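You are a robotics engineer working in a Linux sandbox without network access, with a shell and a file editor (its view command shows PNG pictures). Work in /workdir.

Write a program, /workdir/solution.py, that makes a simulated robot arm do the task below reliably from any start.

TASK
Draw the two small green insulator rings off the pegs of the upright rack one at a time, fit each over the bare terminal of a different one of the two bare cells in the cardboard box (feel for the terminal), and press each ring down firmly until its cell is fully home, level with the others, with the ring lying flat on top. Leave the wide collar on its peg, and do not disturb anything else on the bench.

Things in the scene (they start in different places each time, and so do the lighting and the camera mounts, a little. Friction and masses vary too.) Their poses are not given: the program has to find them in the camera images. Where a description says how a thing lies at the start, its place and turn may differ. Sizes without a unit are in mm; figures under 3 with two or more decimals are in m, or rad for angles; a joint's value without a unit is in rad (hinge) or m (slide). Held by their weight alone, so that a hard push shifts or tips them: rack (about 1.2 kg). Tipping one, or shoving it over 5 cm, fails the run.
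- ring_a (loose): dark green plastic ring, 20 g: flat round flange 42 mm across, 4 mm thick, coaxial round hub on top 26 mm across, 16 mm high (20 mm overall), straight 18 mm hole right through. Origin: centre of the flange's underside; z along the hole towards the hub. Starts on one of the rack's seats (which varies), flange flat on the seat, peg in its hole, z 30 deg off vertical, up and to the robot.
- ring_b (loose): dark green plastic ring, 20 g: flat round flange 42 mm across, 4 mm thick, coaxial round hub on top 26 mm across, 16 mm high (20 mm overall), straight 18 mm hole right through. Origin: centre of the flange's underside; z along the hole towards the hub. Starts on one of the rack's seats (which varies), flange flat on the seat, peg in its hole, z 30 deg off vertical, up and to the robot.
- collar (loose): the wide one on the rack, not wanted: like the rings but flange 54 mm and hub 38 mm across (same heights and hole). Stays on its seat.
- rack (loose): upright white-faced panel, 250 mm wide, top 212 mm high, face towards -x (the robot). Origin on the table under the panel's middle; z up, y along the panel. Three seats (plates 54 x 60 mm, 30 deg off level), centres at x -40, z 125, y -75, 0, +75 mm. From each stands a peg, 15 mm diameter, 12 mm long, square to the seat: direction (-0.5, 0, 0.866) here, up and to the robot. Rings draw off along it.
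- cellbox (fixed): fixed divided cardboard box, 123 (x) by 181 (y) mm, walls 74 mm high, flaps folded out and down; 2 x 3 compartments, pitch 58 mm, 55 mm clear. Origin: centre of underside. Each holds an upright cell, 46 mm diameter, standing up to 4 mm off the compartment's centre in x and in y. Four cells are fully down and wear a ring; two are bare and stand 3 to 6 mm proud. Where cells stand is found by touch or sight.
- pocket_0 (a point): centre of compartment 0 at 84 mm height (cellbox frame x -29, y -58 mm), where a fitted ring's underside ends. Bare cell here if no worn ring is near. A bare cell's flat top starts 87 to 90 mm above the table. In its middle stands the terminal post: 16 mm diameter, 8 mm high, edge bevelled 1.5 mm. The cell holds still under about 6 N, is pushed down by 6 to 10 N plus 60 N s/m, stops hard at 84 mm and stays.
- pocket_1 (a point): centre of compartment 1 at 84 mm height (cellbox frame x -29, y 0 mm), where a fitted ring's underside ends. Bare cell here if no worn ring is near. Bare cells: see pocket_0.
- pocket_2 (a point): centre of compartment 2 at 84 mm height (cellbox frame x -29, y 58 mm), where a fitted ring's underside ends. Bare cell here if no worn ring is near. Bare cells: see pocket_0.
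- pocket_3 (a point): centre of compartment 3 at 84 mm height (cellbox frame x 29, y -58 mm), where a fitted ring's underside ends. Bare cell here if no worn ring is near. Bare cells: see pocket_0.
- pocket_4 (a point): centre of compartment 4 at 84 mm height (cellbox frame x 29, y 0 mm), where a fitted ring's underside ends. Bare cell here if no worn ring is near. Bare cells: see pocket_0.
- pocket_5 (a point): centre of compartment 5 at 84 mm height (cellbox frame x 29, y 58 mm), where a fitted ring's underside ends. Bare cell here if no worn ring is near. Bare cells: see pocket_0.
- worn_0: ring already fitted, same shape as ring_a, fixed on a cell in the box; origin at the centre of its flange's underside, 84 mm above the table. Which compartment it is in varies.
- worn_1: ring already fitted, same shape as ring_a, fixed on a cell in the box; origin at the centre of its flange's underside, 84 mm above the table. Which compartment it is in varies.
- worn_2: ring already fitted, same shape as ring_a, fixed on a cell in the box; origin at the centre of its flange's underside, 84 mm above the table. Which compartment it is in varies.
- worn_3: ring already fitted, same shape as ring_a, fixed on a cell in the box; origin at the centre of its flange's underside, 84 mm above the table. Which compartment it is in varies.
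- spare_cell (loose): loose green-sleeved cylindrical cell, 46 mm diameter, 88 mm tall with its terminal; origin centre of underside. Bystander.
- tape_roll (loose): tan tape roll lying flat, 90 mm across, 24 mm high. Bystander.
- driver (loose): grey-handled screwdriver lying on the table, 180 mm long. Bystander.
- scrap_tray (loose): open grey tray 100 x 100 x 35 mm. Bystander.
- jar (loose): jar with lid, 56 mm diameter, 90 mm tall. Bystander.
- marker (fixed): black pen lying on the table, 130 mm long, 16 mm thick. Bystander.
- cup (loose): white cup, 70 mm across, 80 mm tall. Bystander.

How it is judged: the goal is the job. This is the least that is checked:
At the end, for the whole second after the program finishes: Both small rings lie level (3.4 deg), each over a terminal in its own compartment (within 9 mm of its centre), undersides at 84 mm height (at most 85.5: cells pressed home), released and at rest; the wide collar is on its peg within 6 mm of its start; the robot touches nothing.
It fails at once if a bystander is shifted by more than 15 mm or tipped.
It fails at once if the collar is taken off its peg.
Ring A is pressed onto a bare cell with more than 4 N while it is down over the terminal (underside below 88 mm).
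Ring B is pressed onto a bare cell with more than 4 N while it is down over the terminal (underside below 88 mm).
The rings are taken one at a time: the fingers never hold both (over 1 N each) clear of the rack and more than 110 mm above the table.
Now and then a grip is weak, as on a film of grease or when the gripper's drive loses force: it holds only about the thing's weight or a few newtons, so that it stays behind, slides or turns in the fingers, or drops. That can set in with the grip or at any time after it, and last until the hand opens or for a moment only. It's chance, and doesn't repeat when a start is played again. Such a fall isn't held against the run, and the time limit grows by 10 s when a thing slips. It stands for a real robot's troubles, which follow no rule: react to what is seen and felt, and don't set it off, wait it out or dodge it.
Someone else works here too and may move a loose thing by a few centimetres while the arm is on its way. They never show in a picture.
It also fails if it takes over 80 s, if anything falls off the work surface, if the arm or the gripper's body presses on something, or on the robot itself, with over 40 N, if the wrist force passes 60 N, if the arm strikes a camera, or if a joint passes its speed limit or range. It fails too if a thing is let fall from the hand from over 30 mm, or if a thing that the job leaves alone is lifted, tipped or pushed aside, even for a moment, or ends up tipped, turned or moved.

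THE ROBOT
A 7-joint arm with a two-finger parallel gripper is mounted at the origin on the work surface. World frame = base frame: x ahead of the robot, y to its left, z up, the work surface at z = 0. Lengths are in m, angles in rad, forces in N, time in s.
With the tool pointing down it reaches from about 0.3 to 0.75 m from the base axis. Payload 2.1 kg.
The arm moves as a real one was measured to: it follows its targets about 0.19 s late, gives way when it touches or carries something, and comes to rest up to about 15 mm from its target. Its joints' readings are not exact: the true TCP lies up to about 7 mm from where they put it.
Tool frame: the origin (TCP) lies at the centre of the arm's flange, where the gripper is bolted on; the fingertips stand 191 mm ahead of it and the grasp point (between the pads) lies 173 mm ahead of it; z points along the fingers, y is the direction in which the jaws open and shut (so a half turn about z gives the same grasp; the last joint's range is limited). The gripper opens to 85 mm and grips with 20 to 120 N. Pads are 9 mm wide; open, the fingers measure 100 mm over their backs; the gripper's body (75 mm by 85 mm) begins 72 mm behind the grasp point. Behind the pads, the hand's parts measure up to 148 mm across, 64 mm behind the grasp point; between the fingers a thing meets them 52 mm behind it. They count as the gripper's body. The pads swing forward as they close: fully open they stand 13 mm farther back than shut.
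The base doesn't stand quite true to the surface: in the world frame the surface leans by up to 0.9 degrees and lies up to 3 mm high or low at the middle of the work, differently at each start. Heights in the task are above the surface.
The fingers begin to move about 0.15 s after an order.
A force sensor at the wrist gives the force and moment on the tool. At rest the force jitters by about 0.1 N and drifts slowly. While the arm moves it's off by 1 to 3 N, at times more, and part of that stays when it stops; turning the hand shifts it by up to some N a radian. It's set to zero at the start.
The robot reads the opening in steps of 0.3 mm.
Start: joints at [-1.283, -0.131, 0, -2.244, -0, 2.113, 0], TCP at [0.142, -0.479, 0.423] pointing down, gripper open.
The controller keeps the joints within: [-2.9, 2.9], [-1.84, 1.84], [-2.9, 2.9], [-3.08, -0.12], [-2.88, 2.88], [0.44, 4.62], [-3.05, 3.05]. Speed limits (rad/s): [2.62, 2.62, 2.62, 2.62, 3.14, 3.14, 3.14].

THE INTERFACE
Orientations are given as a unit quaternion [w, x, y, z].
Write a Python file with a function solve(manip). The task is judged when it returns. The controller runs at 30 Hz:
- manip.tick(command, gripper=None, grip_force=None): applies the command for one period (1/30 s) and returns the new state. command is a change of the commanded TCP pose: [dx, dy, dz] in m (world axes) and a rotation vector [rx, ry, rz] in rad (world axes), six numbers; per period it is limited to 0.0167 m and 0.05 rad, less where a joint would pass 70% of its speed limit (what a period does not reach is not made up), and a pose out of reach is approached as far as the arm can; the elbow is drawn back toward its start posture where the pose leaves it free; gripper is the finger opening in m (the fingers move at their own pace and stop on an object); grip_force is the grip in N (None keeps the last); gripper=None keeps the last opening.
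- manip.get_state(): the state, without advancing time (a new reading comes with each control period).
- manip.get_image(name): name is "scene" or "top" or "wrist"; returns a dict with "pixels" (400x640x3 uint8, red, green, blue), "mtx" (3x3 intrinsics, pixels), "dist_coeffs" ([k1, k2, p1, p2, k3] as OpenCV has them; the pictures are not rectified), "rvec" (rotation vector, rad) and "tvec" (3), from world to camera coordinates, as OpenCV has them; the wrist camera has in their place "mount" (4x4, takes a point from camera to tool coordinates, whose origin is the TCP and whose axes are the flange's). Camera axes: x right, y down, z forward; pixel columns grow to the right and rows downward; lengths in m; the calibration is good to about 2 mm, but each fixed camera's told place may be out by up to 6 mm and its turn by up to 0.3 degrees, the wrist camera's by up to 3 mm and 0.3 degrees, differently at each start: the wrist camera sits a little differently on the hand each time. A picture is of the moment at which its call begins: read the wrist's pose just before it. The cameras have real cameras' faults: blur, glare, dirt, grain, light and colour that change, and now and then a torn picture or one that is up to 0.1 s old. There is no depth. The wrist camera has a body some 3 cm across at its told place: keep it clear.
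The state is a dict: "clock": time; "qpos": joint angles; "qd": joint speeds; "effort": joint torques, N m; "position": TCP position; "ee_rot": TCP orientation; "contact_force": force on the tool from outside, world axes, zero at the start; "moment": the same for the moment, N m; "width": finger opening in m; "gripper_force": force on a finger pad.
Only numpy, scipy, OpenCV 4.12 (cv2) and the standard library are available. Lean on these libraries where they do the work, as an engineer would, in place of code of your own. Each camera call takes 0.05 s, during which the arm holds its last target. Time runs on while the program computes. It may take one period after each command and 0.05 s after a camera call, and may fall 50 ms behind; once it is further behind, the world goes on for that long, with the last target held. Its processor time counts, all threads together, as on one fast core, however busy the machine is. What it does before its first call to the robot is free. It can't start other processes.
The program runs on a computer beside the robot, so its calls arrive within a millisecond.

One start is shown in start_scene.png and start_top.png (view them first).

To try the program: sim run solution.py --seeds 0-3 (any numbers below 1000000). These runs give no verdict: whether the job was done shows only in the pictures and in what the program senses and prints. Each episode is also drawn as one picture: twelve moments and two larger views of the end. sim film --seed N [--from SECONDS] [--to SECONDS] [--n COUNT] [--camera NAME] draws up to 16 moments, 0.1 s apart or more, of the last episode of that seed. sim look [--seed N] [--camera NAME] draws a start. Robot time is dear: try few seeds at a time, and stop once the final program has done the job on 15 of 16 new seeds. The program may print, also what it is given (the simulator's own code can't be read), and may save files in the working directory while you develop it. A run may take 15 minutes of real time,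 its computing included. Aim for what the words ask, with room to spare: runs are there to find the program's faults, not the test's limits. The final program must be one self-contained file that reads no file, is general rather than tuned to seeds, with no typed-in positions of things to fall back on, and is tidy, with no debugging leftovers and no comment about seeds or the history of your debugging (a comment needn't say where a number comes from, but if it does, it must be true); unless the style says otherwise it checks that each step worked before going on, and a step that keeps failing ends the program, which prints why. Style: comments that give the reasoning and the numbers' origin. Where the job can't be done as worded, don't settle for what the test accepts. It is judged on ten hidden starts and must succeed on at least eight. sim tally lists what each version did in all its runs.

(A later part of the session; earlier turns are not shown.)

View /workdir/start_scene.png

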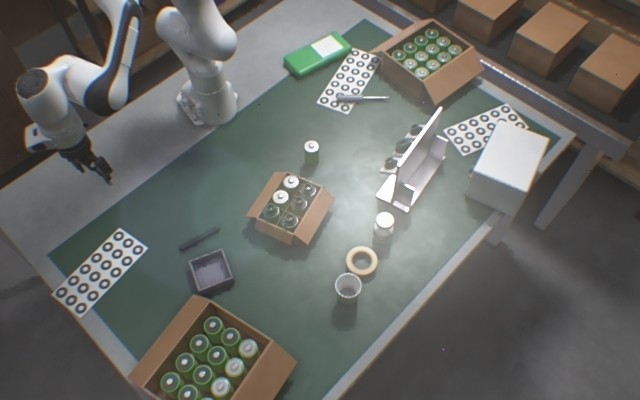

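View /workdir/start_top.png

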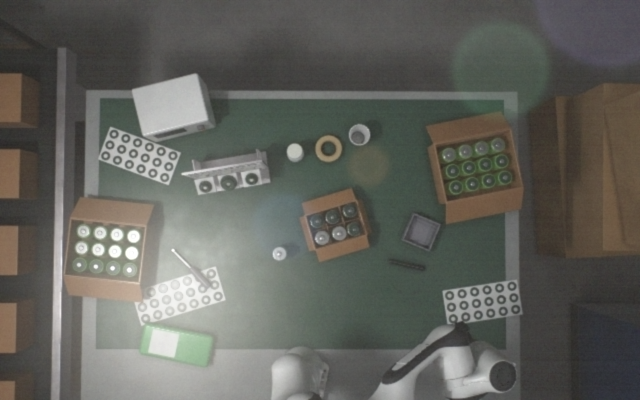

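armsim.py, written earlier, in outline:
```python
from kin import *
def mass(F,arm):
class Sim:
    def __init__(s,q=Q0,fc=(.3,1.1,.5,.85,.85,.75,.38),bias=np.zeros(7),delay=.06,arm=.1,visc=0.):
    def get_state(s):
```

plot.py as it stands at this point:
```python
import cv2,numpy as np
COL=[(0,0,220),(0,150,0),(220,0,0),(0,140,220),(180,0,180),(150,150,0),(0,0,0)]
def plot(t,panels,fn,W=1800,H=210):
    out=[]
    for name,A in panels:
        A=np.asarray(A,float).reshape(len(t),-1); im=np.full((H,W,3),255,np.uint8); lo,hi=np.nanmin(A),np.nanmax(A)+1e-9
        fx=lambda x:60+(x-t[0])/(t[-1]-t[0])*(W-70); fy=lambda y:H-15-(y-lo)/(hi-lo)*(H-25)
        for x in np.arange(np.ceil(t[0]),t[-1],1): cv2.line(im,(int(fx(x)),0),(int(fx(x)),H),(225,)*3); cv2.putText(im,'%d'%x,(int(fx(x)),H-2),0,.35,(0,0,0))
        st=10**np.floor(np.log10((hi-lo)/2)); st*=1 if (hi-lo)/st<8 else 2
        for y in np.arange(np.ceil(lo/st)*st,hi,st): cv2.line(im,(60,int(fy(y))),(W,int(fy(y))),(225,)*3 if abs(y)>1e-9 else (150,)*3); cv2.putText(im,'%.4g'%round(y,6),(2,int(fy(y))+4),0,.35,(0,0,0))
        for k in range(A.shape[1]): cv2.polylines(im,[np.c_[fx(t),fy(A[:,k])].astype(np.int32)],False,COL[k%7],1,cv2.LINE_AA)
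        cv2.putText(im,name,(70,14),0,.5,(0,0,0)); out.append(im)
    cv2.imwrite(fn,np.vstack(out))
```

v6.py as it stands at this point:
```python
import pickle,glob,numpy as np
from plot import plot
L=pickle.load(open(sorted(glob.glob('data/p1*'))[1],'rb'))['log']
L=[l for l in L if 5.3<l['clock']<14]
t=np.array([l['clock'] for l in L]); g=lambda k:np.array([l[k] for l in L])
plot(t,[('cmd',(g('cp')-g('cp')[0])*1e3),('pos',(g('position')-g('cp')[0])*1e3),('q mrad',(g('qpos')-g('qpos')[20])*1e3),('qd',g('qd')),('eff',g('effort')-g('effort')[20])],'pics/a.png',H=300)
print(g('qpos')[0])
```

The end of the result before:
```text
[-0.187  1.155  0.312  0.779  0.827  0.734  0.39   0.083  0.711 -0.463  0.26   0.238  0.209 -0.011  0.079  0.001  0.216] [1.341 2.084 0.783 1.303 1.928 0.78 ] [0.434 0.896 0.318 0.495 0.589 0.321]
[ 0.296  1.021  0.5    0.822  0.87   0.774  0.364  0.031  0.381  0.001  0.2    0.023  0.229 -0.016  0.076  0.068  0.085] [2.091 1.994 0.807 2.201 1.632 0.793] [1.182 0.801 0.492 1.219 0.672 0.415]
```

```bash
cd /workdir; cat > tune.py <<'E'
from armsim import *
from collections import deque
from multiprocessing import Pool
import sys
TIP=np.array([0,0,.191]);FC=np.array([.25,1.1,.45,.8,.85,.75,.38])
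def down(yaw,tilt=0): return Rot.from_euler('ZYX',[yaw,-tilt,np.pi])
class A:
    def __init__(s,m,P):
        s.m=m;s.P=P; s.read(m.get_state()); s.cp=s.s['position'].copy(); s.cR=s.R; s.rp=s.p.copy(); s.rR=s.R
        s.past=deque([(s.rp,s.rR)]*7,7); s.I=np.zeros(6); s.E=[]
    def read(s,st):
        s.s=st; s.R=Rot.from_quat(st['ee_rot'],scalar_first=True); s.p=st['position']+s.R.apply(TIP)
    def step(s,p,R):
        P=s.P
        v=np.r_[p-s.rp,(R*s.rR.inv()).as_rotvec()]*30
        s.rp,s.rR=p,R; lp,lR=s.past[1]; vl=(s.past[2][0]-s.past[0][0])*15; s.past.append((p,R))
        e=np.r_[lp-s.p,(lR*s.R.inv()).as_rotvec()]; s.E.append(e)
        q=s.s['qpos'];F=frames(q);Jf=jac(F);J=jac(F,s.p);Ji=np.linalg.pinv(J)
        vm=(J@s.s['qd'])[:3]
        ep=e.copy(); ep[:3]+=P['lead']*(vl-vm)
        want=Ji@(v+ep*np.r_[[P['lam']]*3,[P['lamr']]*3])+P['nul']*(np.eye(7)-Ji@J)@(WN*(Q0-q))
        K=np.diag(KQ)+Jf.T@(KX[:,None]*Jf)
        ff=J@np.linalg.solve(K,P['beta']*FC*np.tanh(want/P['v0']))
        w=1/(1+(np.linalg.norm(p-lp)/.2/P['vw'])**2)
        lim=np.r_[[P['clip']]*3,[.02]*3]
        s.I+=np.clip(ep,-lim,lim)*w*np.r_[[P['ki']]*3,[P['kr']]*3]/30
        u=s.I+ff; u[:3]+=P['kp']*np.clip(e[:3],-.005,.005)*w+P['kd']*(vl-vm)*w
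        cR=Rot.from_rotvec(u[3:])*R; cp=p+u[:3]-cR.apply(TIP)
        d=np.r_[cp-s.cp,(cR*s.cR.inv()).as_rotvec()]
        d[:3]*=min(1,.016/(np.linalg.norm(d[:3])+1e-9)); d[3:]*=min(1,.048/(np.linalg.norm(d[3:])+1e-9))
        s.read(s.m.tick(d)); s.cp=s.cp+d[:3]; s.cR=Rot.from_rotvec(d[3:])*s.cR
    def move(s,p,R,T):
        p0,R0=s.rp,s.rR; d=(R*R0.inv()).as_rotvec(); n=int(T*30)
        for i in range(1,n+1):
            t=i/n; u=t**3*(10-15*t+6*t*t); s.step(p0+u*(p-p0),Rot.from_rotvec(u*d)*R0)
    def wait(s,T):
        for i in range(int(T*30)): s.step(s.rp,s.rR)
def scen(a):
    P,k=a; r=np.random.default_rng(k)
    B=np.array([r.uniform(.44,.66),r.uniform(-.3,0),.12]);Q=np.array([r.uniform(.48,.65),r.uniform(.08,.35),.135]);RB=down(r.uniform(-.3,.3));RQ=down(r.uniform(-.2,.35),.52)
    q=Q0.copy();q[0]=0
    for i in range(60): q=ik(q,frames(q)[-1,:3,3]*.7+.3*(B+[0,0,.29]),RB.as_matrix() if i>5 else down(0).as_matrix(),.1)
    a=A(Sim(q,FC*r.uniform(.8,1.2,7),FC*r.uniform(-.4,.5,7),r.uniform(.06,.085),r.uniform(.03,.1),.1),P);out=[]
    for G,R in((Q,RQ),(B,RB)):
        ax=R.apply([0,0,1]);lat=lambda E:np.linalg.norm(np.cross(np.array(E)[:,:3],ax),axis=1)*1e3
        a.move(G-ax*.06+np.r_[r.normal(0,.02,2),0],R,1.9);a.wait(.4)
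        a.move(G-ax*.02,R,.8);a.wait(.4); a.move(a.rp+np.cross(ax,r.normal(0,.0015,3)),R,.2);a.E=[];a.wait(.5); s1=lat(a.E)[-1]
        a.E=[]
        for i in range(36): a.step(a.rp+ax*.0007,R)
        l=lat(a.E); out.append([s1,np.sqrt((l[15:]**2).mean()),np.degrees(np.linalg.norm(a.E[-1][3:]))])
        a.move(G-ax*.07,R,.6)
    return out
P0=dict(lead=0.05,lam=5,lamr=2,nul=.6,beta=.8,v0=.01,vw=.05,clip=.003,ki=2,kr=.5,kp=0.2,kd=0.02)
def cost(o): o=np.array(o).reshape(-1,3); return np.sqrt((o**2).mean(0))
if __name__=='__main__':
  np.set_printoptions(precision=2,suppress=True,linewidth=200)
  with Pool(4) as pool:
    ev=lambda P,ks=range(12):cost(pool.map(scen,[(P,k) for k in ks]))
    for ch in [dict(beta=0,ki=3,kr=2,kp=0,kd=0,lead=0),{},dict(beta=1),dict(v0=.02),dict(v0=.005),dict(lead=.15),dict(kd=.1),dict(ki=1),dict(lamr=.5,kr=0),dict(nul=0)]: print(ch,ev({**P0,**ch}),flush=True)
    keys=list(P0);mu=np.log([P0[k] for k in keys]);sg=np.ones(len(mu))*.6;r=np.random.default_rng(0)
    for g in range(12):
        C=mu+sg*r.normal(size=(24,len(mu)));c=np.array([ev(dict(zip(keys,np.exp(x))),range(g*8,g*8+8)) for x in C]);i=np.argsort(c@[.5,1,.3])[:6]
        sg=.7*sg+.3*np.sqrt(((C[i]-mu)**2).mean(0));mu=C[i].mean(0);print(g,c[i].mean(0),{k:float('%.3g'%v) for k,v in zip(keys,np.exp(mu))},flush=True)
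    print(ev(dict(zip(keys,np.exp(mu))),range(200,224)))
E
time OMP_NUM_THREADS=1 OPENBLAS_NUM_THREADS=1 python3 tune.py
```

```text
{'beta': 0, 'ki': 3, 'kr': 2, 'kp': 0, 'kd': 0, 'lead': 0} [2.29 2.46 0.33]
{} [0.94 0.69 0.18]
{'beta': 1} [0.6  0.45 0.17]
{'v0': 0.02} [1.06 0.75 0.23]
{'v0': 0.005} [0.87 0.7  0.16]
{'lead': 0.15} [0.77 0.59 0.17]
{'kd': 0.1} [0.96 0.52 0.16]
{'ki': 1} [1.01 0.64 0.18]
{'lamr': 0.5, 'kr': 0} [0.95 0.71 0.42]
{'nul': 0} [0.96 0.74 0.21]
0 [0.76 0.73 0.24] {'lead': 0.0541, 'lam': 5.69, 'lamr': 1.4, 'nul': 0.433, 'beta': 0.86, 'v0': 0.00884, 'vw': 0.0357, 'clip': 0.00279, 'ki': 2.83, 'kr': 0.522, 'kp': 0.181, 'kd': 0.0195}
1 [1.   0.74 0.21] {'lead': 0.0904, 'lam': 7.22, 'lamr': 1.05, 'nul': 0.299, 'beta': 0.929, 'v0': 0.0065, 'vw': 0.0407, 'clip': 0.00236, 'ki': 2.46, 'kr': 0.532, 'kp': 0.201, 'kd': 0.0227}
2 [0.57 0.61 0.2 ] {'lead': 0.074, 'lam': 5.31, 'lamr': 0.844, 'nul': 0.719, 'beta': 0.967, 'v0': 0.0064, 'vw': 0.0426, 'clip': 0.00244, 'ki': 1.44, 'kr': 0.396, 'kp': 0.232, 'kd': 0.0248}
3 [0.45 0.49 0.24] {'lead': 0.0452, 'lam': 4.65, 'lamr': 0.859, 'nul': 0.682, 'beta': 1.03, 'v0': 0.00624, 'vw': 0.0358, 'clip': 0.00337, 'ki': 2.36, 'kr': 0.246, 'kp': 0.165, 'kd': 0.0276}
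4 [0.68 0.48 0.25] {'lead': 0.0614, 'lam': 5.39, 'lamr': 0.92, 'nul': 0.583, 'beta': 1.14, 'v0': 0.00446, 'vw': 0.0336, 'clip': 0.00424, 'ki': 1.89, 'kr': 0.22, 'kp': 0.214, 'kd': 0.0321}
5 [0.54 0.41 0.24] {'lead': 0.0875, 'lam': 5.16, 'lamr': 0.679, 'nul': 0.585, 'beta': 1.11, 'v0': 0.00335, 'vw': 0.035, 'clip': 0.0039, 'ki': 2.34, 'kr': 0.268, 'kp': 0.156, 'kd': 0.0249}
6 [0.49 0.47 0.27] {'lead': 0.0566, 'lam': 5.35, 'lamr': 0.814, 'nul': 0.608, 'beta': 1.05, 'v0': 0.00347, 'vw': 0.0387, 'clip': 0.00369, 'ki': 2.79, 'kr': 0.221, 'kp': 0.167, 'kd': 0.0265}
7 [0.63 0.61 0.22] {'lead': 0.0518, 'lam': 5.8, 'lamr': 1.14, 'nul': 0.777, 'beta': 1.03, 'v0': 0.00269, 'vw': 0.0375, 'clip': 0.00425, 'ki': 3.02, 'kr': 0.235, 'kp': 0.278, 'kd': 0.0414}
8 [0.4  0.47 0.22] {'lead': 0.0593, 'lam': 5.52, 'lamr': 0.624, 'nul': 0.644, 'beta': 0.982, 'v0': 0.00317, 'vw': 0.043, 'clip': 0.00468, 'ki': 3.91, 'kr': 0.247, 'kp': 0.254, 'kd': 0.0578}
9 [0.49 0.46 0.27] {'lead': 0.0687, 'lam': 4.98, 'lamr': 0.906, 'nul': 0.596, 'beta': 0.988, 'v0': 0.00298, 'vw': 0.0501, 'clip': 0.00415, 'ki': 3.57, 'kr': 0.254, 'kp': 0.154, 'kd': 0.0581}
10 [0.42 0.28 0.18] {'lead': 0.067, 'lam': 5.51, 'lamr': 0.531, 'nul': 0.854, 'beta': 0.983, 'v0': 0.00257, 'vw': 0.0486, 'clip': 0.00391, 'ki': 3.3, 'kr': 0.265, 'kp': 0.187, 'kd': 0.0728}
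11 [0.44 0.34 0.18] {'lead': 0.104, 'lam': 4.98, 'lamr': 0.484, 'nul': 0.958, 'beta': 1.03, 'v0': 0.00255, 'vw': 0.0664, 'clip': 0.00359, 'ki': 3.44, 'kr': 0.278, 'kp': 0.253, 'kd': 0.0698}
[0.52 0.3  0.22]

real	5m11.699s
user	19m32.651s
sys	0m1.150s
```

```bash
cd /workdir; cat > part_head.py <<'E'
from collections import deque

import cv2
import numpy as np
from scipy.optimize import least_squares
from scipy.spatial.transform import Rotation as Rot

MM = 1e-3
DT = 1 / 30
X, Y, Z = np.eye(3)

# Geometry from the task description.
TIP = 191 * MM * Z
FLANGE_R, FLANGE_H, HUB_R, HOLE_R, RING_H = np.array([21, 4, 13, 9, 20]) * MM
CELL_R, POST_H, HOME_Z = np.array([23, 8, 84]) * MM
SEAT_TILT, SEAT_Z = np.radians(30), 125 * MM
SEATS = np.outer([-75, 0, 75], Y) * MM
POCKETS = np.array([[x, y, 0] for x in (-29, 29) for y in (-58, 0, 58)]) * MM


class Failed(Exception):
    """A step that did not work."""


def pointing(yaw, tilt=0.0):
    """Tool pointing down, then tilted forwards; the camera is on the side away from `yaw`."""
    return Rot.from_euler("ZYX", [yaw, -tilt, np.pi])


def across(v, axis):
    return v - (v @ axis) * axis


def limited(v, size):
    return v * min(1.0, size / (np.linalg.norm(v) + 1e-12))


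# ---------------------------------------------------------------------------------- arm

# Link offset, link length and twist (in quarter turns) of the seven joints.
LINKS = [(0, .333, 0), (0, 0, -1), (0, .316, 1), (.0825, 0, 1), (-.0825, .384, -1), (0, 0, 1), (.088, .107, 1)]
# The arm acts as joint springs plus a spring at the flange, against dry friction in each
# joint. These figures agree with logged torques and motion.
JOINT_SPRING = np.diag([40, 30, 50, 25, 35, 25, 10.0])
FLANGE_SPRING = np.diag([400, 400, 400, 15, 15, 15.0])
FRICTION = np.array([0.25, 1.1, 0.45, 0.8, 0.85, 0.75, 0.38])
ELBOW_PULL = 0.7 * np.array([0, 1, 1, 1, 1, 1, 0])


def jacobians(q, *points):
    T, axes, origins = np.eye(4), [], []
    for (a, d, sa), angle in zip(LINKS, q):
        c, s, ca = np.cos(angle), np.sin(angle), 1 - abs(sa)
        T = T @ [[c, -s, 0, a], [s * ca, c * ca, -sa, -sa * d], [s * sa, c * sa, ca, ca * d], [0, 0, 0, 1]]
        axes.append(T[:3, 2])
        origins.append(T[:3, 3])
    return [np.hstack([np.cross(axes, p - np.array(origins)), axes]).T for p in points]


class Arm:
    """Steers the point between the fingertips.

    Left alone, joint friction stops it several millimetres off, far more than the 1 mm of
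    play between ring and terminal. So each command is offset by the spring stretch that
    overcomes each joint's friction in the direction it should turn, plus an integral trim.
    """

    def __init__(self, manip):
        self.manip = manip
        self._read(manip.get_state())
        self.posture = self.state["qpos"].copy()
        self.sent_p, self.sent_R = self.state["position"].copy(), self.R
        self.goal_p, self.goal_R = self.p, self.R
        self.trail = deque([(self.p, self.R)] * 7, 7)
        self.trim = np.zeros(6)
        self.forces = deque([np.zeros(3)], 6)
        self.zero = np.zeros(3)
        self.opening, self.grip = None, None

    def _read(self, state):
        self.state = state
        self.R = Rot.from_quat(state["ee_rot"], scalar_first=True)
        self.p = state["position"] + self.R.apply(TIP)

    @property
    def force(self):
        return np.mean(list(self.forces)[-2:], 0) - self.zero

    def tare(self):
        self.zero = np.mean(self.forces, 0)

    def step(self, p, R, push=None):
        """One period towards pose (p, R). With `push`, lean with that force instead of
        holding a position in its direction."""
        speed = np.r_[p - self.goal_p, (R * self.goal_R.inv()).as_rotvec()] / DT
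        # The arm is compared with where it was sent 0.2 s ago, which is its natural lag.
        due_p, due_R = self.trail[1]
        due_v = (self.trail[2][0] - self.trail[0][0]) / (2 * DT)
        q = self.state["qpos"]
        J, J_flange = jacobians(q, self.p, self.state["position"])
        error = np.r_[due_p - self.p, (due_R * self.R.inv()).as_rotvec()]
        error_v = due_v - J[:3] @ self.state["qd"]
        torque = np.zeros(7)
        if push is not None:
            axis = push / np.linalg.norm(push)
            p = p + axis * ((self.p - p) @ axis)
            error[:3], error_v = across(error[:3], axis), across(error_v, axis)
            speed[:3] = across(speed[:3], axis) + 0.004 * axis
            self.trim[:3] = across(self.trim[:3], axis)
            torque = J[:3].T @ push
        self.goal_p, self.goal_R = p, R
        self.trail.append((p, R))

        error[:3] += 0.08 * error_v
        J_inv = np.linalg.pinv(J)
        turn = J_inv @ (speed + error * np.repeat([5.0, 0.7], 3))
        turn += (np.eye(7) - J_inv @ J) @ (ELBOW_PULL * (self.posture - q))
        torque += FRICTION * np.tanh(turn / 0.004)
        offset = J @ np.linalg.solve(JOINT_SPRING + J_flange.T @ FLANGE_SPRING @ J_flange, torque)
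        slow = 1 / (1 + (np.linalg.norm(p - due_p) / 0.01) ** 2)
        error = np.r_[limited(error[:3], 0.004), limited(error[3:], 0.02)]
        self.trim += slow * error * np.repeat([3.0, 0.3], 3) * DT
        self.trim[:3] = limited(self.trim[:3], 0.015)
        offset += self.trim
        offset[:3] += slow * (0.2 * error[:3] + 0.055 * error_v)

        send_R = Rot.from_rotvec(offset[3:]) * R
        move = limited(p + offset[:3] - send_R.apply(TIP) - self.sent_p, 0.0165)
        spin = limited((send_R * self.sent_R.inv()).as_rotvec(), 0.049)
        self.sent_p, self.sent_R = self.sent_p + move, Rot.from_rotvec(spin) * self.sent_R
        self._read(self.manip.tick(np.r_[move, spin], self.opening, self.grip))
        self.forces.append(self.state["contact_force"])

    def wait(self, seconds):
        for _ in range(round(seconds / DT)):
            self.step(self.goal_p, self.goal_R)

    def path(self, p, R, u, arch):
        """Poses at fractions u of the way to (p, R), bowed out by the vector `arch`."""
        spin = (R * self.goal_R.inv()).as_rotvec()
        points = self.goal_p + np.outer(u * u * (3 - 2 * u), p - self.goal_p) + np.outer(4 * u * (1 - u), arch)
        return points, Rot.from_rotvec(np.outer(u * u * (3 - 2 * u), spin)) * self.goal_R

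    def move(self, p, R=None, arch=np.zeros(3), pace=1.0):
        R = self.goal_R if R is None else R
        length = np.linalg.norm(p - self.goal_p) + np.linalg.norm(arch)
        angle = (R * self.goal_R.inv()).magnitude()
        seconds = max(0.2, 2.6 * np.sqrt(length), 5.0 * length, 1.5 * angle) / pace
        t = np.linspace(0, 1, round(seconds / DT) + 1)[1:]
        for pose in zip(*self.path(p, R, t + 0.4 * (t * t * (3 - 2 * t) - t), arch)):
            self.step(*pose)

    def settle(self, within=1 * MM, seconds=1.0):
        self.wait(0.2)
        last = self.p
        for _ in range(round(seconds / DT)):
            self.wait(DT)
            if np.linalg.norm(self.p - self.goal_p) < within and np.linalg.norm(self.p - last) < within / 6:
                break
            last = self.p

    def stop_along(self, axis):
        """Drop whatever part of the motion along `axis` is still outstanding."""
        def here(p):
            return p + axis * ((self.p - p) @ axis)
        self.goal_p = here(self.goal_p)
        self.trail = deque([(here(p), R) for p, R in self.trail], 7)

    def feel(self, p, axis, beyond, speed=0.018, force=2.5):
        """Advance along `axis` through point p until something is felt. True if it was."""
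        while (self.goal_p - p) @ axis < beyond + 0.2 * speed:
            self.step(self.goal_p + axis * speed * DT + limited(across(p - self.goal_p, axis), 0.5 * MM), self.goal_R)
            if self.force @ axis < -force:
                self.stop_along(axis)
                return True
        return False


E
cat > part_vis.py <<'E'
# ------------------------------------------------------------------------------- vision

class View:
    """A picture with the camera's pose; `shift` corrects the wrist camera's told place."""

    def __init__(self, shot, state=None, shift=None):
        self.K, self.dist = shot["mtx"], shot["dist_coeffs"]
        self.img = cv2.GaussianBlur(shot["pixels"].astype(np.float32), (0, 0), 0.8)
        if state is None:
            self.R = cv2.Rodrigues(shot["rvec"])[0].T
            self.eye = -self.R @ shot["tvec"]
        else:
            self.tool = Rot.from_quat(state["ee_rot"], scalar_first=True).as_matrix()
            self.tip = state["position"] + self.tool @ TIP
            self.R = self.tool @ shot["mount"][:3, :3]
            self.eye = state["position"] + self.tool @ (shot["mount"][:3, 3] + shift)

    def project(self, P):
        # Written out because cv2.projectPoints also builds a Jacobian, which is slow on dense grids.
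        Q = (P - self.eye) @ self.R
        x, y = np.moveaxis(Q[..., :2] / np.maximum(Q[..., 2:], 0.02), -1, 0)
        k1, k2, p1, p2, k3 = self.dist
        r2 = np.minimum(x * x + y * y, 1.5)
        radial = 1 + r2 * (k1 + r2 * (k2 + r2 * k3))
        u = x * radial + 2 * p1 * x * y + p2 * (r2 + 2 * x * x)
        v = y * radial + 2 * p2 * x * y + p1 * (r2 + 2 * y * y)
        return np.stack([u, v], -1) * np.diag(self.K)[:2] + self.K[:2, 2]

    def sample(self, uv):
        return cv2.remap(self.img, uv.astype(np.float32), None, cv2.INTER_LINEAR, borderMode=cv2.BORDER_REPLICATE)

    def colour(self, P):
        return np.median(self.sample(self.project(P)[None])[0], 0)

    def edges(self, P, T, reach, weights):
        """For outline points P with tangents T (anticlockwise), the strongest step within
        `reach` pixels at which the weighted colour is higher inside. Gives the steps'
        places, the outline's normals and which points found one."""
        uv = self.project(P)
        t = self.project(P + 1e-4 * T) - uv
        t /= np.linalg.norm(t, axis=1, keepdims=True) + 1e-12
        n = np.c_[-t[:, 1], t[:, 0]]
        s = np.arange(-reach - 1, reach + 1.01, 0.5)
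        profile = np.mean([self.sample((uv + k * t)[:, None] + s[:, None] * n[:, None]) for k in (-1.5, 0, 1.5)], 0)
        profile = profile @ np.asarray(weights, float)
        drop, s = profile[:, :-2] - profile[:, 2:], s[1:-1]
        i = np.argmax((drop * np.exp(-0.5 * (s / reach) ** 2))[:, 1:-1], 1) + 1
        a, b, c = (drop[np.arange(len(P)), i + k] for k in (-1, 0, 1))
        at = s[i] + 0.5 * np.clip(0.5 * (a - c) / np.minimum(a - 2 * b + c, -1e-6), -1, 1)
        inside = np.all((uv > 3) & (uv < np.array(self.img.shape[1::-1]) - 4), 1)
        found = inside & (b >= a) & (b >= c) & (b > max(0.7, 0.15 * np.percentile(b, 75)))
        return uv + at[:, None] * n, n, found

    def fit(self, outline, x, spread, weights, reaches):
        """Adjust parameters x, expected within `spread`, until outline(x) lies on edges.
        Gives them with the share of outline points that are within 0.8 px of an edge."""
        x0 = x = np.asarray(x, float)
        for reach in reaches:
            uv, n, found = self.edges(*outline(x), reach, weights)
            scale = reach / 5

            def misfit(x):
                d = ((self.project(outline(x)[0]) - uv) * n).sum(1)[found] / scale
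                return np.r_[np.sign(d) * np.sqrt(np.log1p(d * d)), (x - x0) / spread]
            x = least_squares(misfit, x, x_scale=spread, max_nfev=12).x
        d = ((self.project(outline(x)[0]) - uv) * n).sum(1)
        return x, np.mean(found & (abs(d) < 0.8))

    def match(self, centre, span, half, step, yaws, weights, paint):
        """Best (score, place, yaw) of a painted template in the picture as projected onto the
        level plane through `centre`. Correlating log colours makes it blind to exposure."""
        n, m = int(half / step), int((span + half) / step)
        g = np.arange(-m, m + 1) * step
        grid = np.stack(np.meshgrid(g, g, [0.0], indexing="ij"), -1)[:, :, 0]
        seen = np.log(self.sample(self.project(grid + centre)) + 8) @ np.asarray(weights, np.float32)
        seen -= seen.mean()
        results = []
        for yaw in yaws:
            R = Rot.from_euler("z", yaw).as_matrix()
            T = paint(grid[m - n:m + n + 1, m - n:m + n + 1] @ R, (self.eye - centre) @ R)
            mask = np.isfinite(T)
            T = np.where(mask, T - T[mask].mean(), 0).astype(np.float32)
            s1, s2 = (cv2.matchTemplate(f, mask.astype(np.float32), cv2.TM_CCORR) for f in (seen, seen * seen))
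            # The added floor keeps flat, noisy patches from scoring well.
            contrast = np.sqrt(np.maximum(s2 - s1 * s1 / mask.sum(), 0) + mask.sum() * 0.03 ** 2)
            score = cv2.matchTemplate(seen, T / np.linalg.norm(T), cv2.TM_CCORR) / contrast
            i, j = np.unravel_index(score.argmax(), score.shape)
            results.append((float(score[i, j]), centre + grid[i + n, j + n], yaw))
        return max(results, key=lambda r: r[0])


def circle(r, z=0.0, angles=np.linspace(0, 2 * np.pi, 48, endpoint=False)):
    c, s = np.cos(angles), np.sin(angles)
    return np.c_[r * c, r * s, z + 0 * c], np.c_[-s, c, 0 * c]


def seat_frame(yaw):
    return Rot.from_euler("ZY", [yaw, -SEAT_TILT])


def paint_box(P, eye):
    """How much cardboard shows: the flaps (sized from pictures) around six round holes."""
    x, y = abs(P[..., 0]), abs(P[..., 1])
    T = np.where((x < .125) & (y < .125), 0.0, np.nan)
    T[(x < .105) & (y < .09) | (x < .06) & (y < .11)] = 1
    T[(x < .058) & (y < .087)] = 0.5
    T[np.hypot(x - .029, np.minimum(y, abs(y - .058))) < .024] = 0
    return T


def paint_rack(P, eye, empty=()):
    """Brightness: three white seats with a dark ring on each, as seen from `eye`."""
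    R = seat_frame(0).as_matrix()
    P, eye = P @ R, eye @ R
    x, y, _ = np.moveaxis(eye + (P - eye) * eye[2] / (eye[2] - P[..., 2:]), -1, 0)
    T = np.where((abs(x) < .034) & (abs(y) < .113), 0.6, np.nan)
    for k, (_, seat_y, _) in enumerate(SEATS):
        T[(abs(x) < .027) & (abs(y - seat_y) < .030)] = 1
        T[np.hypot(x, y - seat_y) < .022] = np.nan if k in empty else 0
    return T


def paint_rack_from_above(P, eye):
    """From far above, the pale panel and foot behind the seats and the mat in front help too."""
    T = paint_rack(P, eye)
    x, y = P[..., 0], abs(P[..., 1])
    T[(x < -.04) & (x > -.06) & (y < .1)] = 0
    T[(x > .035) & (x < .07) & (y < .09)] = 1
    return T


def seat_outlines():
    corners = np.array([[27, -30, 0], [27, 30, 0], [-27, 30, 0], [-27, -30, 0]]) * MM
    sides = np.roll(corners, -1, 0) - corners
    P = SEATS[:, None, None] + corners[:, None] + np.linspace(.08, .92, 12)[:, None] * sides[:, None]
    T = np.broadcast_to(sides[:, None] / np.linalg.norm(sides, axis=1)[:, None, None], P.shape)
    return P.reshape(-1, 3), T.reshape(-1, 3)


def fit_rack(view, p, yaw):
    """Place of the middle seat, yaw, seat frame and quality of fit."""
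    P, T = seat_outlines()

    def frame(x):
        return (Rot.from_rotvec([x[4], x[5], 0]) * seat_frame(x[3])).as_matrix()
    x, quality = view.fit(lambda x: (P @ frame(x).T + x[:3], T @ frame(x).T), np.r_[p, yaw, 0, 0],
                          [.01, .01, .01, .05, .005, .005], (.4, .2, .4), (9, 5, 2.5))
    return x[:3], x[3], frame(x), quality


def fit_cell(view, p, spread=(.01, .01, .01), reaches=(12, 5, 2.5), rim=circle(CELL_R)):
    """Centre of a cell's top. Bare metal is bright in blue, sleeves and cardboard are not."""
    return view.fit(lambda x: (rim[0] + x, rim[1]), p, spread, (0, 0, 1), reaches)


E
cat > part_job.py <<'E'
# ---------------------------------------------------------------------------------- job

class Job:
    def __init__(self, manip):
        self.manip = manip
        self.arm = Arm(manip)
        self.shift = np.zeros(3)
        self.empty = set()

    def look(self):
        state = self.manip.get_state()
        return View(self.manip.get_image("wrist"), state, self.shift)

    def run(self):
        arm = self.arm
        top = View(self.manip.get_image("top"))
        _, self.box_p, self.box_yaw = top.match(np.array([.55, 0, .07]), .4, .16, .004, np.radians(np.arange(-45, 46, 5)), (1, -1, 0), paint_box)
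        _, self.rack_p, self.rack_yaw = top.match(np.array([.55, 0, SEAT_Z]), .4, .12, .004, np.radians(np.arange(-45, 46, 3)), (1, 0, 0), paint_rack_from_above)
        C = Rot.from_euler("z", self.box_yaw).apply(POCKETS) + self.box_p * [1, 1, 0] + .0885 * Z
        above = self.box_p * [1, 1, 0] + .2 * Z + pointing(self.box_yaw - .6).apply(.04 * X)
        arm.opening = .036
        fits, tools = [], []
        for yaw in (-1.2, 0):
            arm.move(above, pointing(self.box_yaw + yaw)); arm.settle(3 * MM)
            v = self.look()
            bare = sorted(np.argsort([v.colour(circle(.014)[0] + c)[2] for c in C])[-2:])
            f = [fit_cell(v, C[k]) for k in bare]; print(bare, f)
            fits.append(np.array([a for a, _ in f])); tools.append(v.tool)
        d = (fits[1] - fits[0]).mean(0)
        self.shift[:2] = np.linalg.solve((tools[0] - tools[1])[:2, :2], d[:2]); print("shift", self.shift)
        cells = fits[1] + tools[1] @ self.shift
        todo = None
        for cell in cells:
            R = pointing(self.rack_yaw, SEAT_TILT); axis = R.apply(Z)
            arm.opening = .036
            if todo is None:
                arm.move(self.rack_p - .09 * axis + R.apply(.02 * X), R, .04 * Z); arm.settle(3 * MM)
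                v = self.look()
                sc, p, yaw = v.match(self.rack_p, .06, .13, .003, self.rack_yaw + np.radians(np.arange(-15, 16, 3)), (1, 0, 0), paint_rack)
                self.rack_p, self.rack_yaw, F, q = fit_rack(v, p, yaw)
                dark = [v.colour((circle(.0245, .004)[0] + s) @ F.T + self.rack_p)[0] for s in SEATS]
                todo = [k for k in range(3) if k != np.argmin(dark)]; print("rack", sc, q, dark)
                arch = np.zeros(3)
            else:
                arch = .08 * Z
            k = todo.pop(0)
            R = pointing(self.rack_yaw, SEAT_TILT); axis = R.apply(Z)
            arm.move(self.rack_p + F @ SEATS[k] - .04 * axis, R, arch); arm.settle(2 * MM)
            v = self.look()
            self.rack_p, self.rack_yaw, F, q = fit_rack(v, self.rack_p, self.rack_yaw); print("rack", self.rack_p, self.rack_yaw, q)
            R = Rot.from_matrix(F) * pointing(0); axis = R.apply(Z)
            flange = self.rack_p + F @ (SEATS[k] + FLANGE_H * Z - 1 * MM * X)
            arm.move(flange - .024 * axis, R); arm.settle(1 * MM, .5); arm.tare()
            hit = arm.feel(flange, axis, .006, .022)
            print("touch", hit, arm.R.inv().apply(arm.p - flange), arm.force)
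            self.shift[2] += (arm.p - flange) @ axis - 1 * MM
            arm.move(arm.goal_p - 1 * MM * axis)
            arm.opening, arm.grip = 0.0, 40
            arm.wait(.7); print("grip", arm.state["width"], arm.state["gripper_force"], arm.force)
            self.look()
            arm.move(arm.goal_p - .03 * axis, pace=.6); arm.settle(3 * MM)
            self.look()
            self.empty.add(k)
            R = pointing(self.box_yaw)
            arm.move(cell + .044 * Z + R.apply(.038 * X), R, .08 * Z); arm.settle(2 * MM)
            cell, q = fit_cell(self.look(), cell); print("cell", cell, q)
            arm.move(cell + .03 * Z); arm.settle(1 * MM)
            c2, q = fit_cell(self.look(), cell, (.003, .003, 1e-5), (5, 2.5), circle(CELL_R, 0, self.box_yaw + np.pi + np.linspace(-.85, .85, 30))); print("cell", c2, q)
            arm.tare()
            target = c2 + R.apply(.0 * X) + .0045 * Z
            hit = arm.feel(target, -Z, .005)
            print("down", hit, arm.p - target, arm.force)
            for i in range(45):
                arm.step(arm.goal_p, arm.goal_R, -Z * min(18, 3 + i))
            print("pressed", arm.p - target, arm.force)
            for i in range(10):
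                arm.step(arm.goal_p, arm.goal_R, -Z * max(1, 16 - 2 * i))
            arm.opening = .04
            arm.wait(.5)
            arm.move(arm.goal_p + .05 * Z); arm.settle(3 * MM)
            self.look()


def solve(manip):
    Job(manip).run()
E
cat > part_log.py <<'E'


_solve = solve
def solve(manip):
    import pickle, time, traceback
    np.set_printoptions(precision=4, suppress=True, linewidth=200)
    class M:
        log = []; ims = []
        def get_state(s): return manip.get_state()
        def tick(s, c, g=None, f=None):
            st = manip.tick(c, g, f); s.log.append(dict(st, c=np.array(c), g=g, goal=_arms[0].goal_p.copy())); return st
        def get_image(s, n):
            st = manip.get_state(); im = manip.get_image(n); s.ims.append((n, st, im, _jobs[0].shift.copy())); return im
    _arms = []; _jobs = []
    a0, j0 = Arm.__init__, Job.__init__
    def ai(s, m): _arms.append(s); a0(s, m)
    def ji(s, m): _jobs.append(s); j0(s, m)
    Arm.__init__, Job.__init__ = ai, ji
    m = M()
    try: _solve(m)
    except Exception: traceback.print_exc(file=__import__('sys').stdout)
    finally:
        Arm.__init__, Job.__init__ = a0, j0
        fn = 'data/r_%d.pkl' % (time.time_ns() // 1000000 % 10**9); print(fn)
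        pickle.dump(dict(log=m.log, ims=m.ims), open(fn, 'wb'))
E
cat > mk.sh <<'E'
cat part_head.py part_vis.py part_job.py > solution.py; cat solution.py part_log.py > dev.py
E
cat > show.py <<'E'
import pickle,sys,cv2,numpy as np
from plot import plot
from scipy.spatial.transform import Rotation as Rot
d=pickle.load(open(sys.argv[1],'rb'));L=d['log']
if len(sys.argv)>2: L=[l for l in L if float(sys.argv[2])<l['clock']<float(sys.argv[3])]
g=lambda k:np.array([l[k] for l in L]); t=g('clock')
tip=g('position')+Rot.from_quat(g('ee_rot'),scalar_first=True).apply([0,0,.191]); G=g('goal'); Gd=np.vstack([G[:1]]*6+[G[:-6]])
plot(t,[('tip z',tip[:,2]*1e3),('err',np.clip((tip-Gd)*1e3,-6,6)),('F',g('contact_force')),('w, grip',np.c_[g('width')*1e3,g('gripper_force')])],'pics/p.png',H=280)
I=[]
for n,st,im,_ in d['ims']:
    if n=='wrist' and t[0]-.2<st['clock']<t[-1]+.2:
        a=im['pixels'][...,::-1].copy(); cv2.putText(a,'%.1f'%st['clock'],(5,20),0,.7,(0,255,255),2); I.append(a)
I=I[:20]; I+=[I[0]*0]*(-len(I)%4)
cv2.imwrite('pics/a.png',cv2.resize(np.vstack([np.hstack(I[i:i+4]) for i in range(0,len(I),4)]),None,fx=.8,fy=.8,interpolation=cv2.INTER_AREA))
E
sh mk.sh; sim run dev.py --seeds 4; python3 show.py $(ls -t data/r_*|head -1)
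```

View /workdir/pics/a.png

View /workdir/pics/p.png

```text
seed 4: ran (39.41 s, 0.14 s of it while the program computed)
  peaks (forces smoothed over 0.04 s; joint_speed as a share of its limit): {'wrist_N': 27.17, 'joint_speed': 0.37}
  printed:
    [np.int64(0), np.int64(3)] [(array([ 0.5381, -0.174 ,  0.0944]), np.float64(0.8958333333333334)), (array([ 0.5918, -0.1885,  0.0971]), np.float64(0.7708333333333334))]
    [np.int64(0), np.int64(3)] [(array([ 0.5377, -0.1755,  0.0937]), np.float64(0.8333333333333334)), (array([ 0.5916, -0.1905,  0.0961]), np.float64(0.875))]
    shift [ 0.0013 -0.0009  0.    ]
    rack 0.5981446015759349 0.5833333333333334 [np.float32(230.86638), np.float32(168.57361), np.float32(49.63691)]
    rack [0.5556 0.2236 0.1312] -0.07781452083861722 0.6041666666666666
    touch True [ 0.     -0.0001  0.0002] [-1.7761 -0.3999  2.8319]
    grip 0.025854 0.2944509079679847 [ 0.3133 -0.2341  0.1418]
    cell [ 0.5394 -0.1748  0.0933] 0.7916666666666666
    cell [ 0.5394 -0.1758  0.0933] 0.7666666666666667
    down True [-0.0002  0.      0.0058] [-0.7489  0.4276  2.5012]
    pressed [-0.0005  0.0001  0.0014] [-6.175   2.1574 26.2534]
    rack [0.5551 0.2245 0.1316] -0.0684911985259661 0.5625
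    touch True [ 0.0008 -0.0002  0.0006] [-3.0771 -0.1464  3.2764]
    grip 0.025854 0.6193187646567822 [-0.1171 -0.0298  0.0517]
    cell [ 0.5933 -0.189   0.0956] 0.6875
    cell [ 0.5931 -0.1901  0.0956] 0.7333333333333333
    down True [-0.0002  0.0001  0.0048] [-1.1488  0.2416  4.3789]
    pressed [-0.0004  0.0001 -0.0011] [-4.8398  1.4991 24.1243]
    data/r_214432087.pkl
seed 4 drawn, picture: /workdir/pics/film_16_4.png
1 run
```

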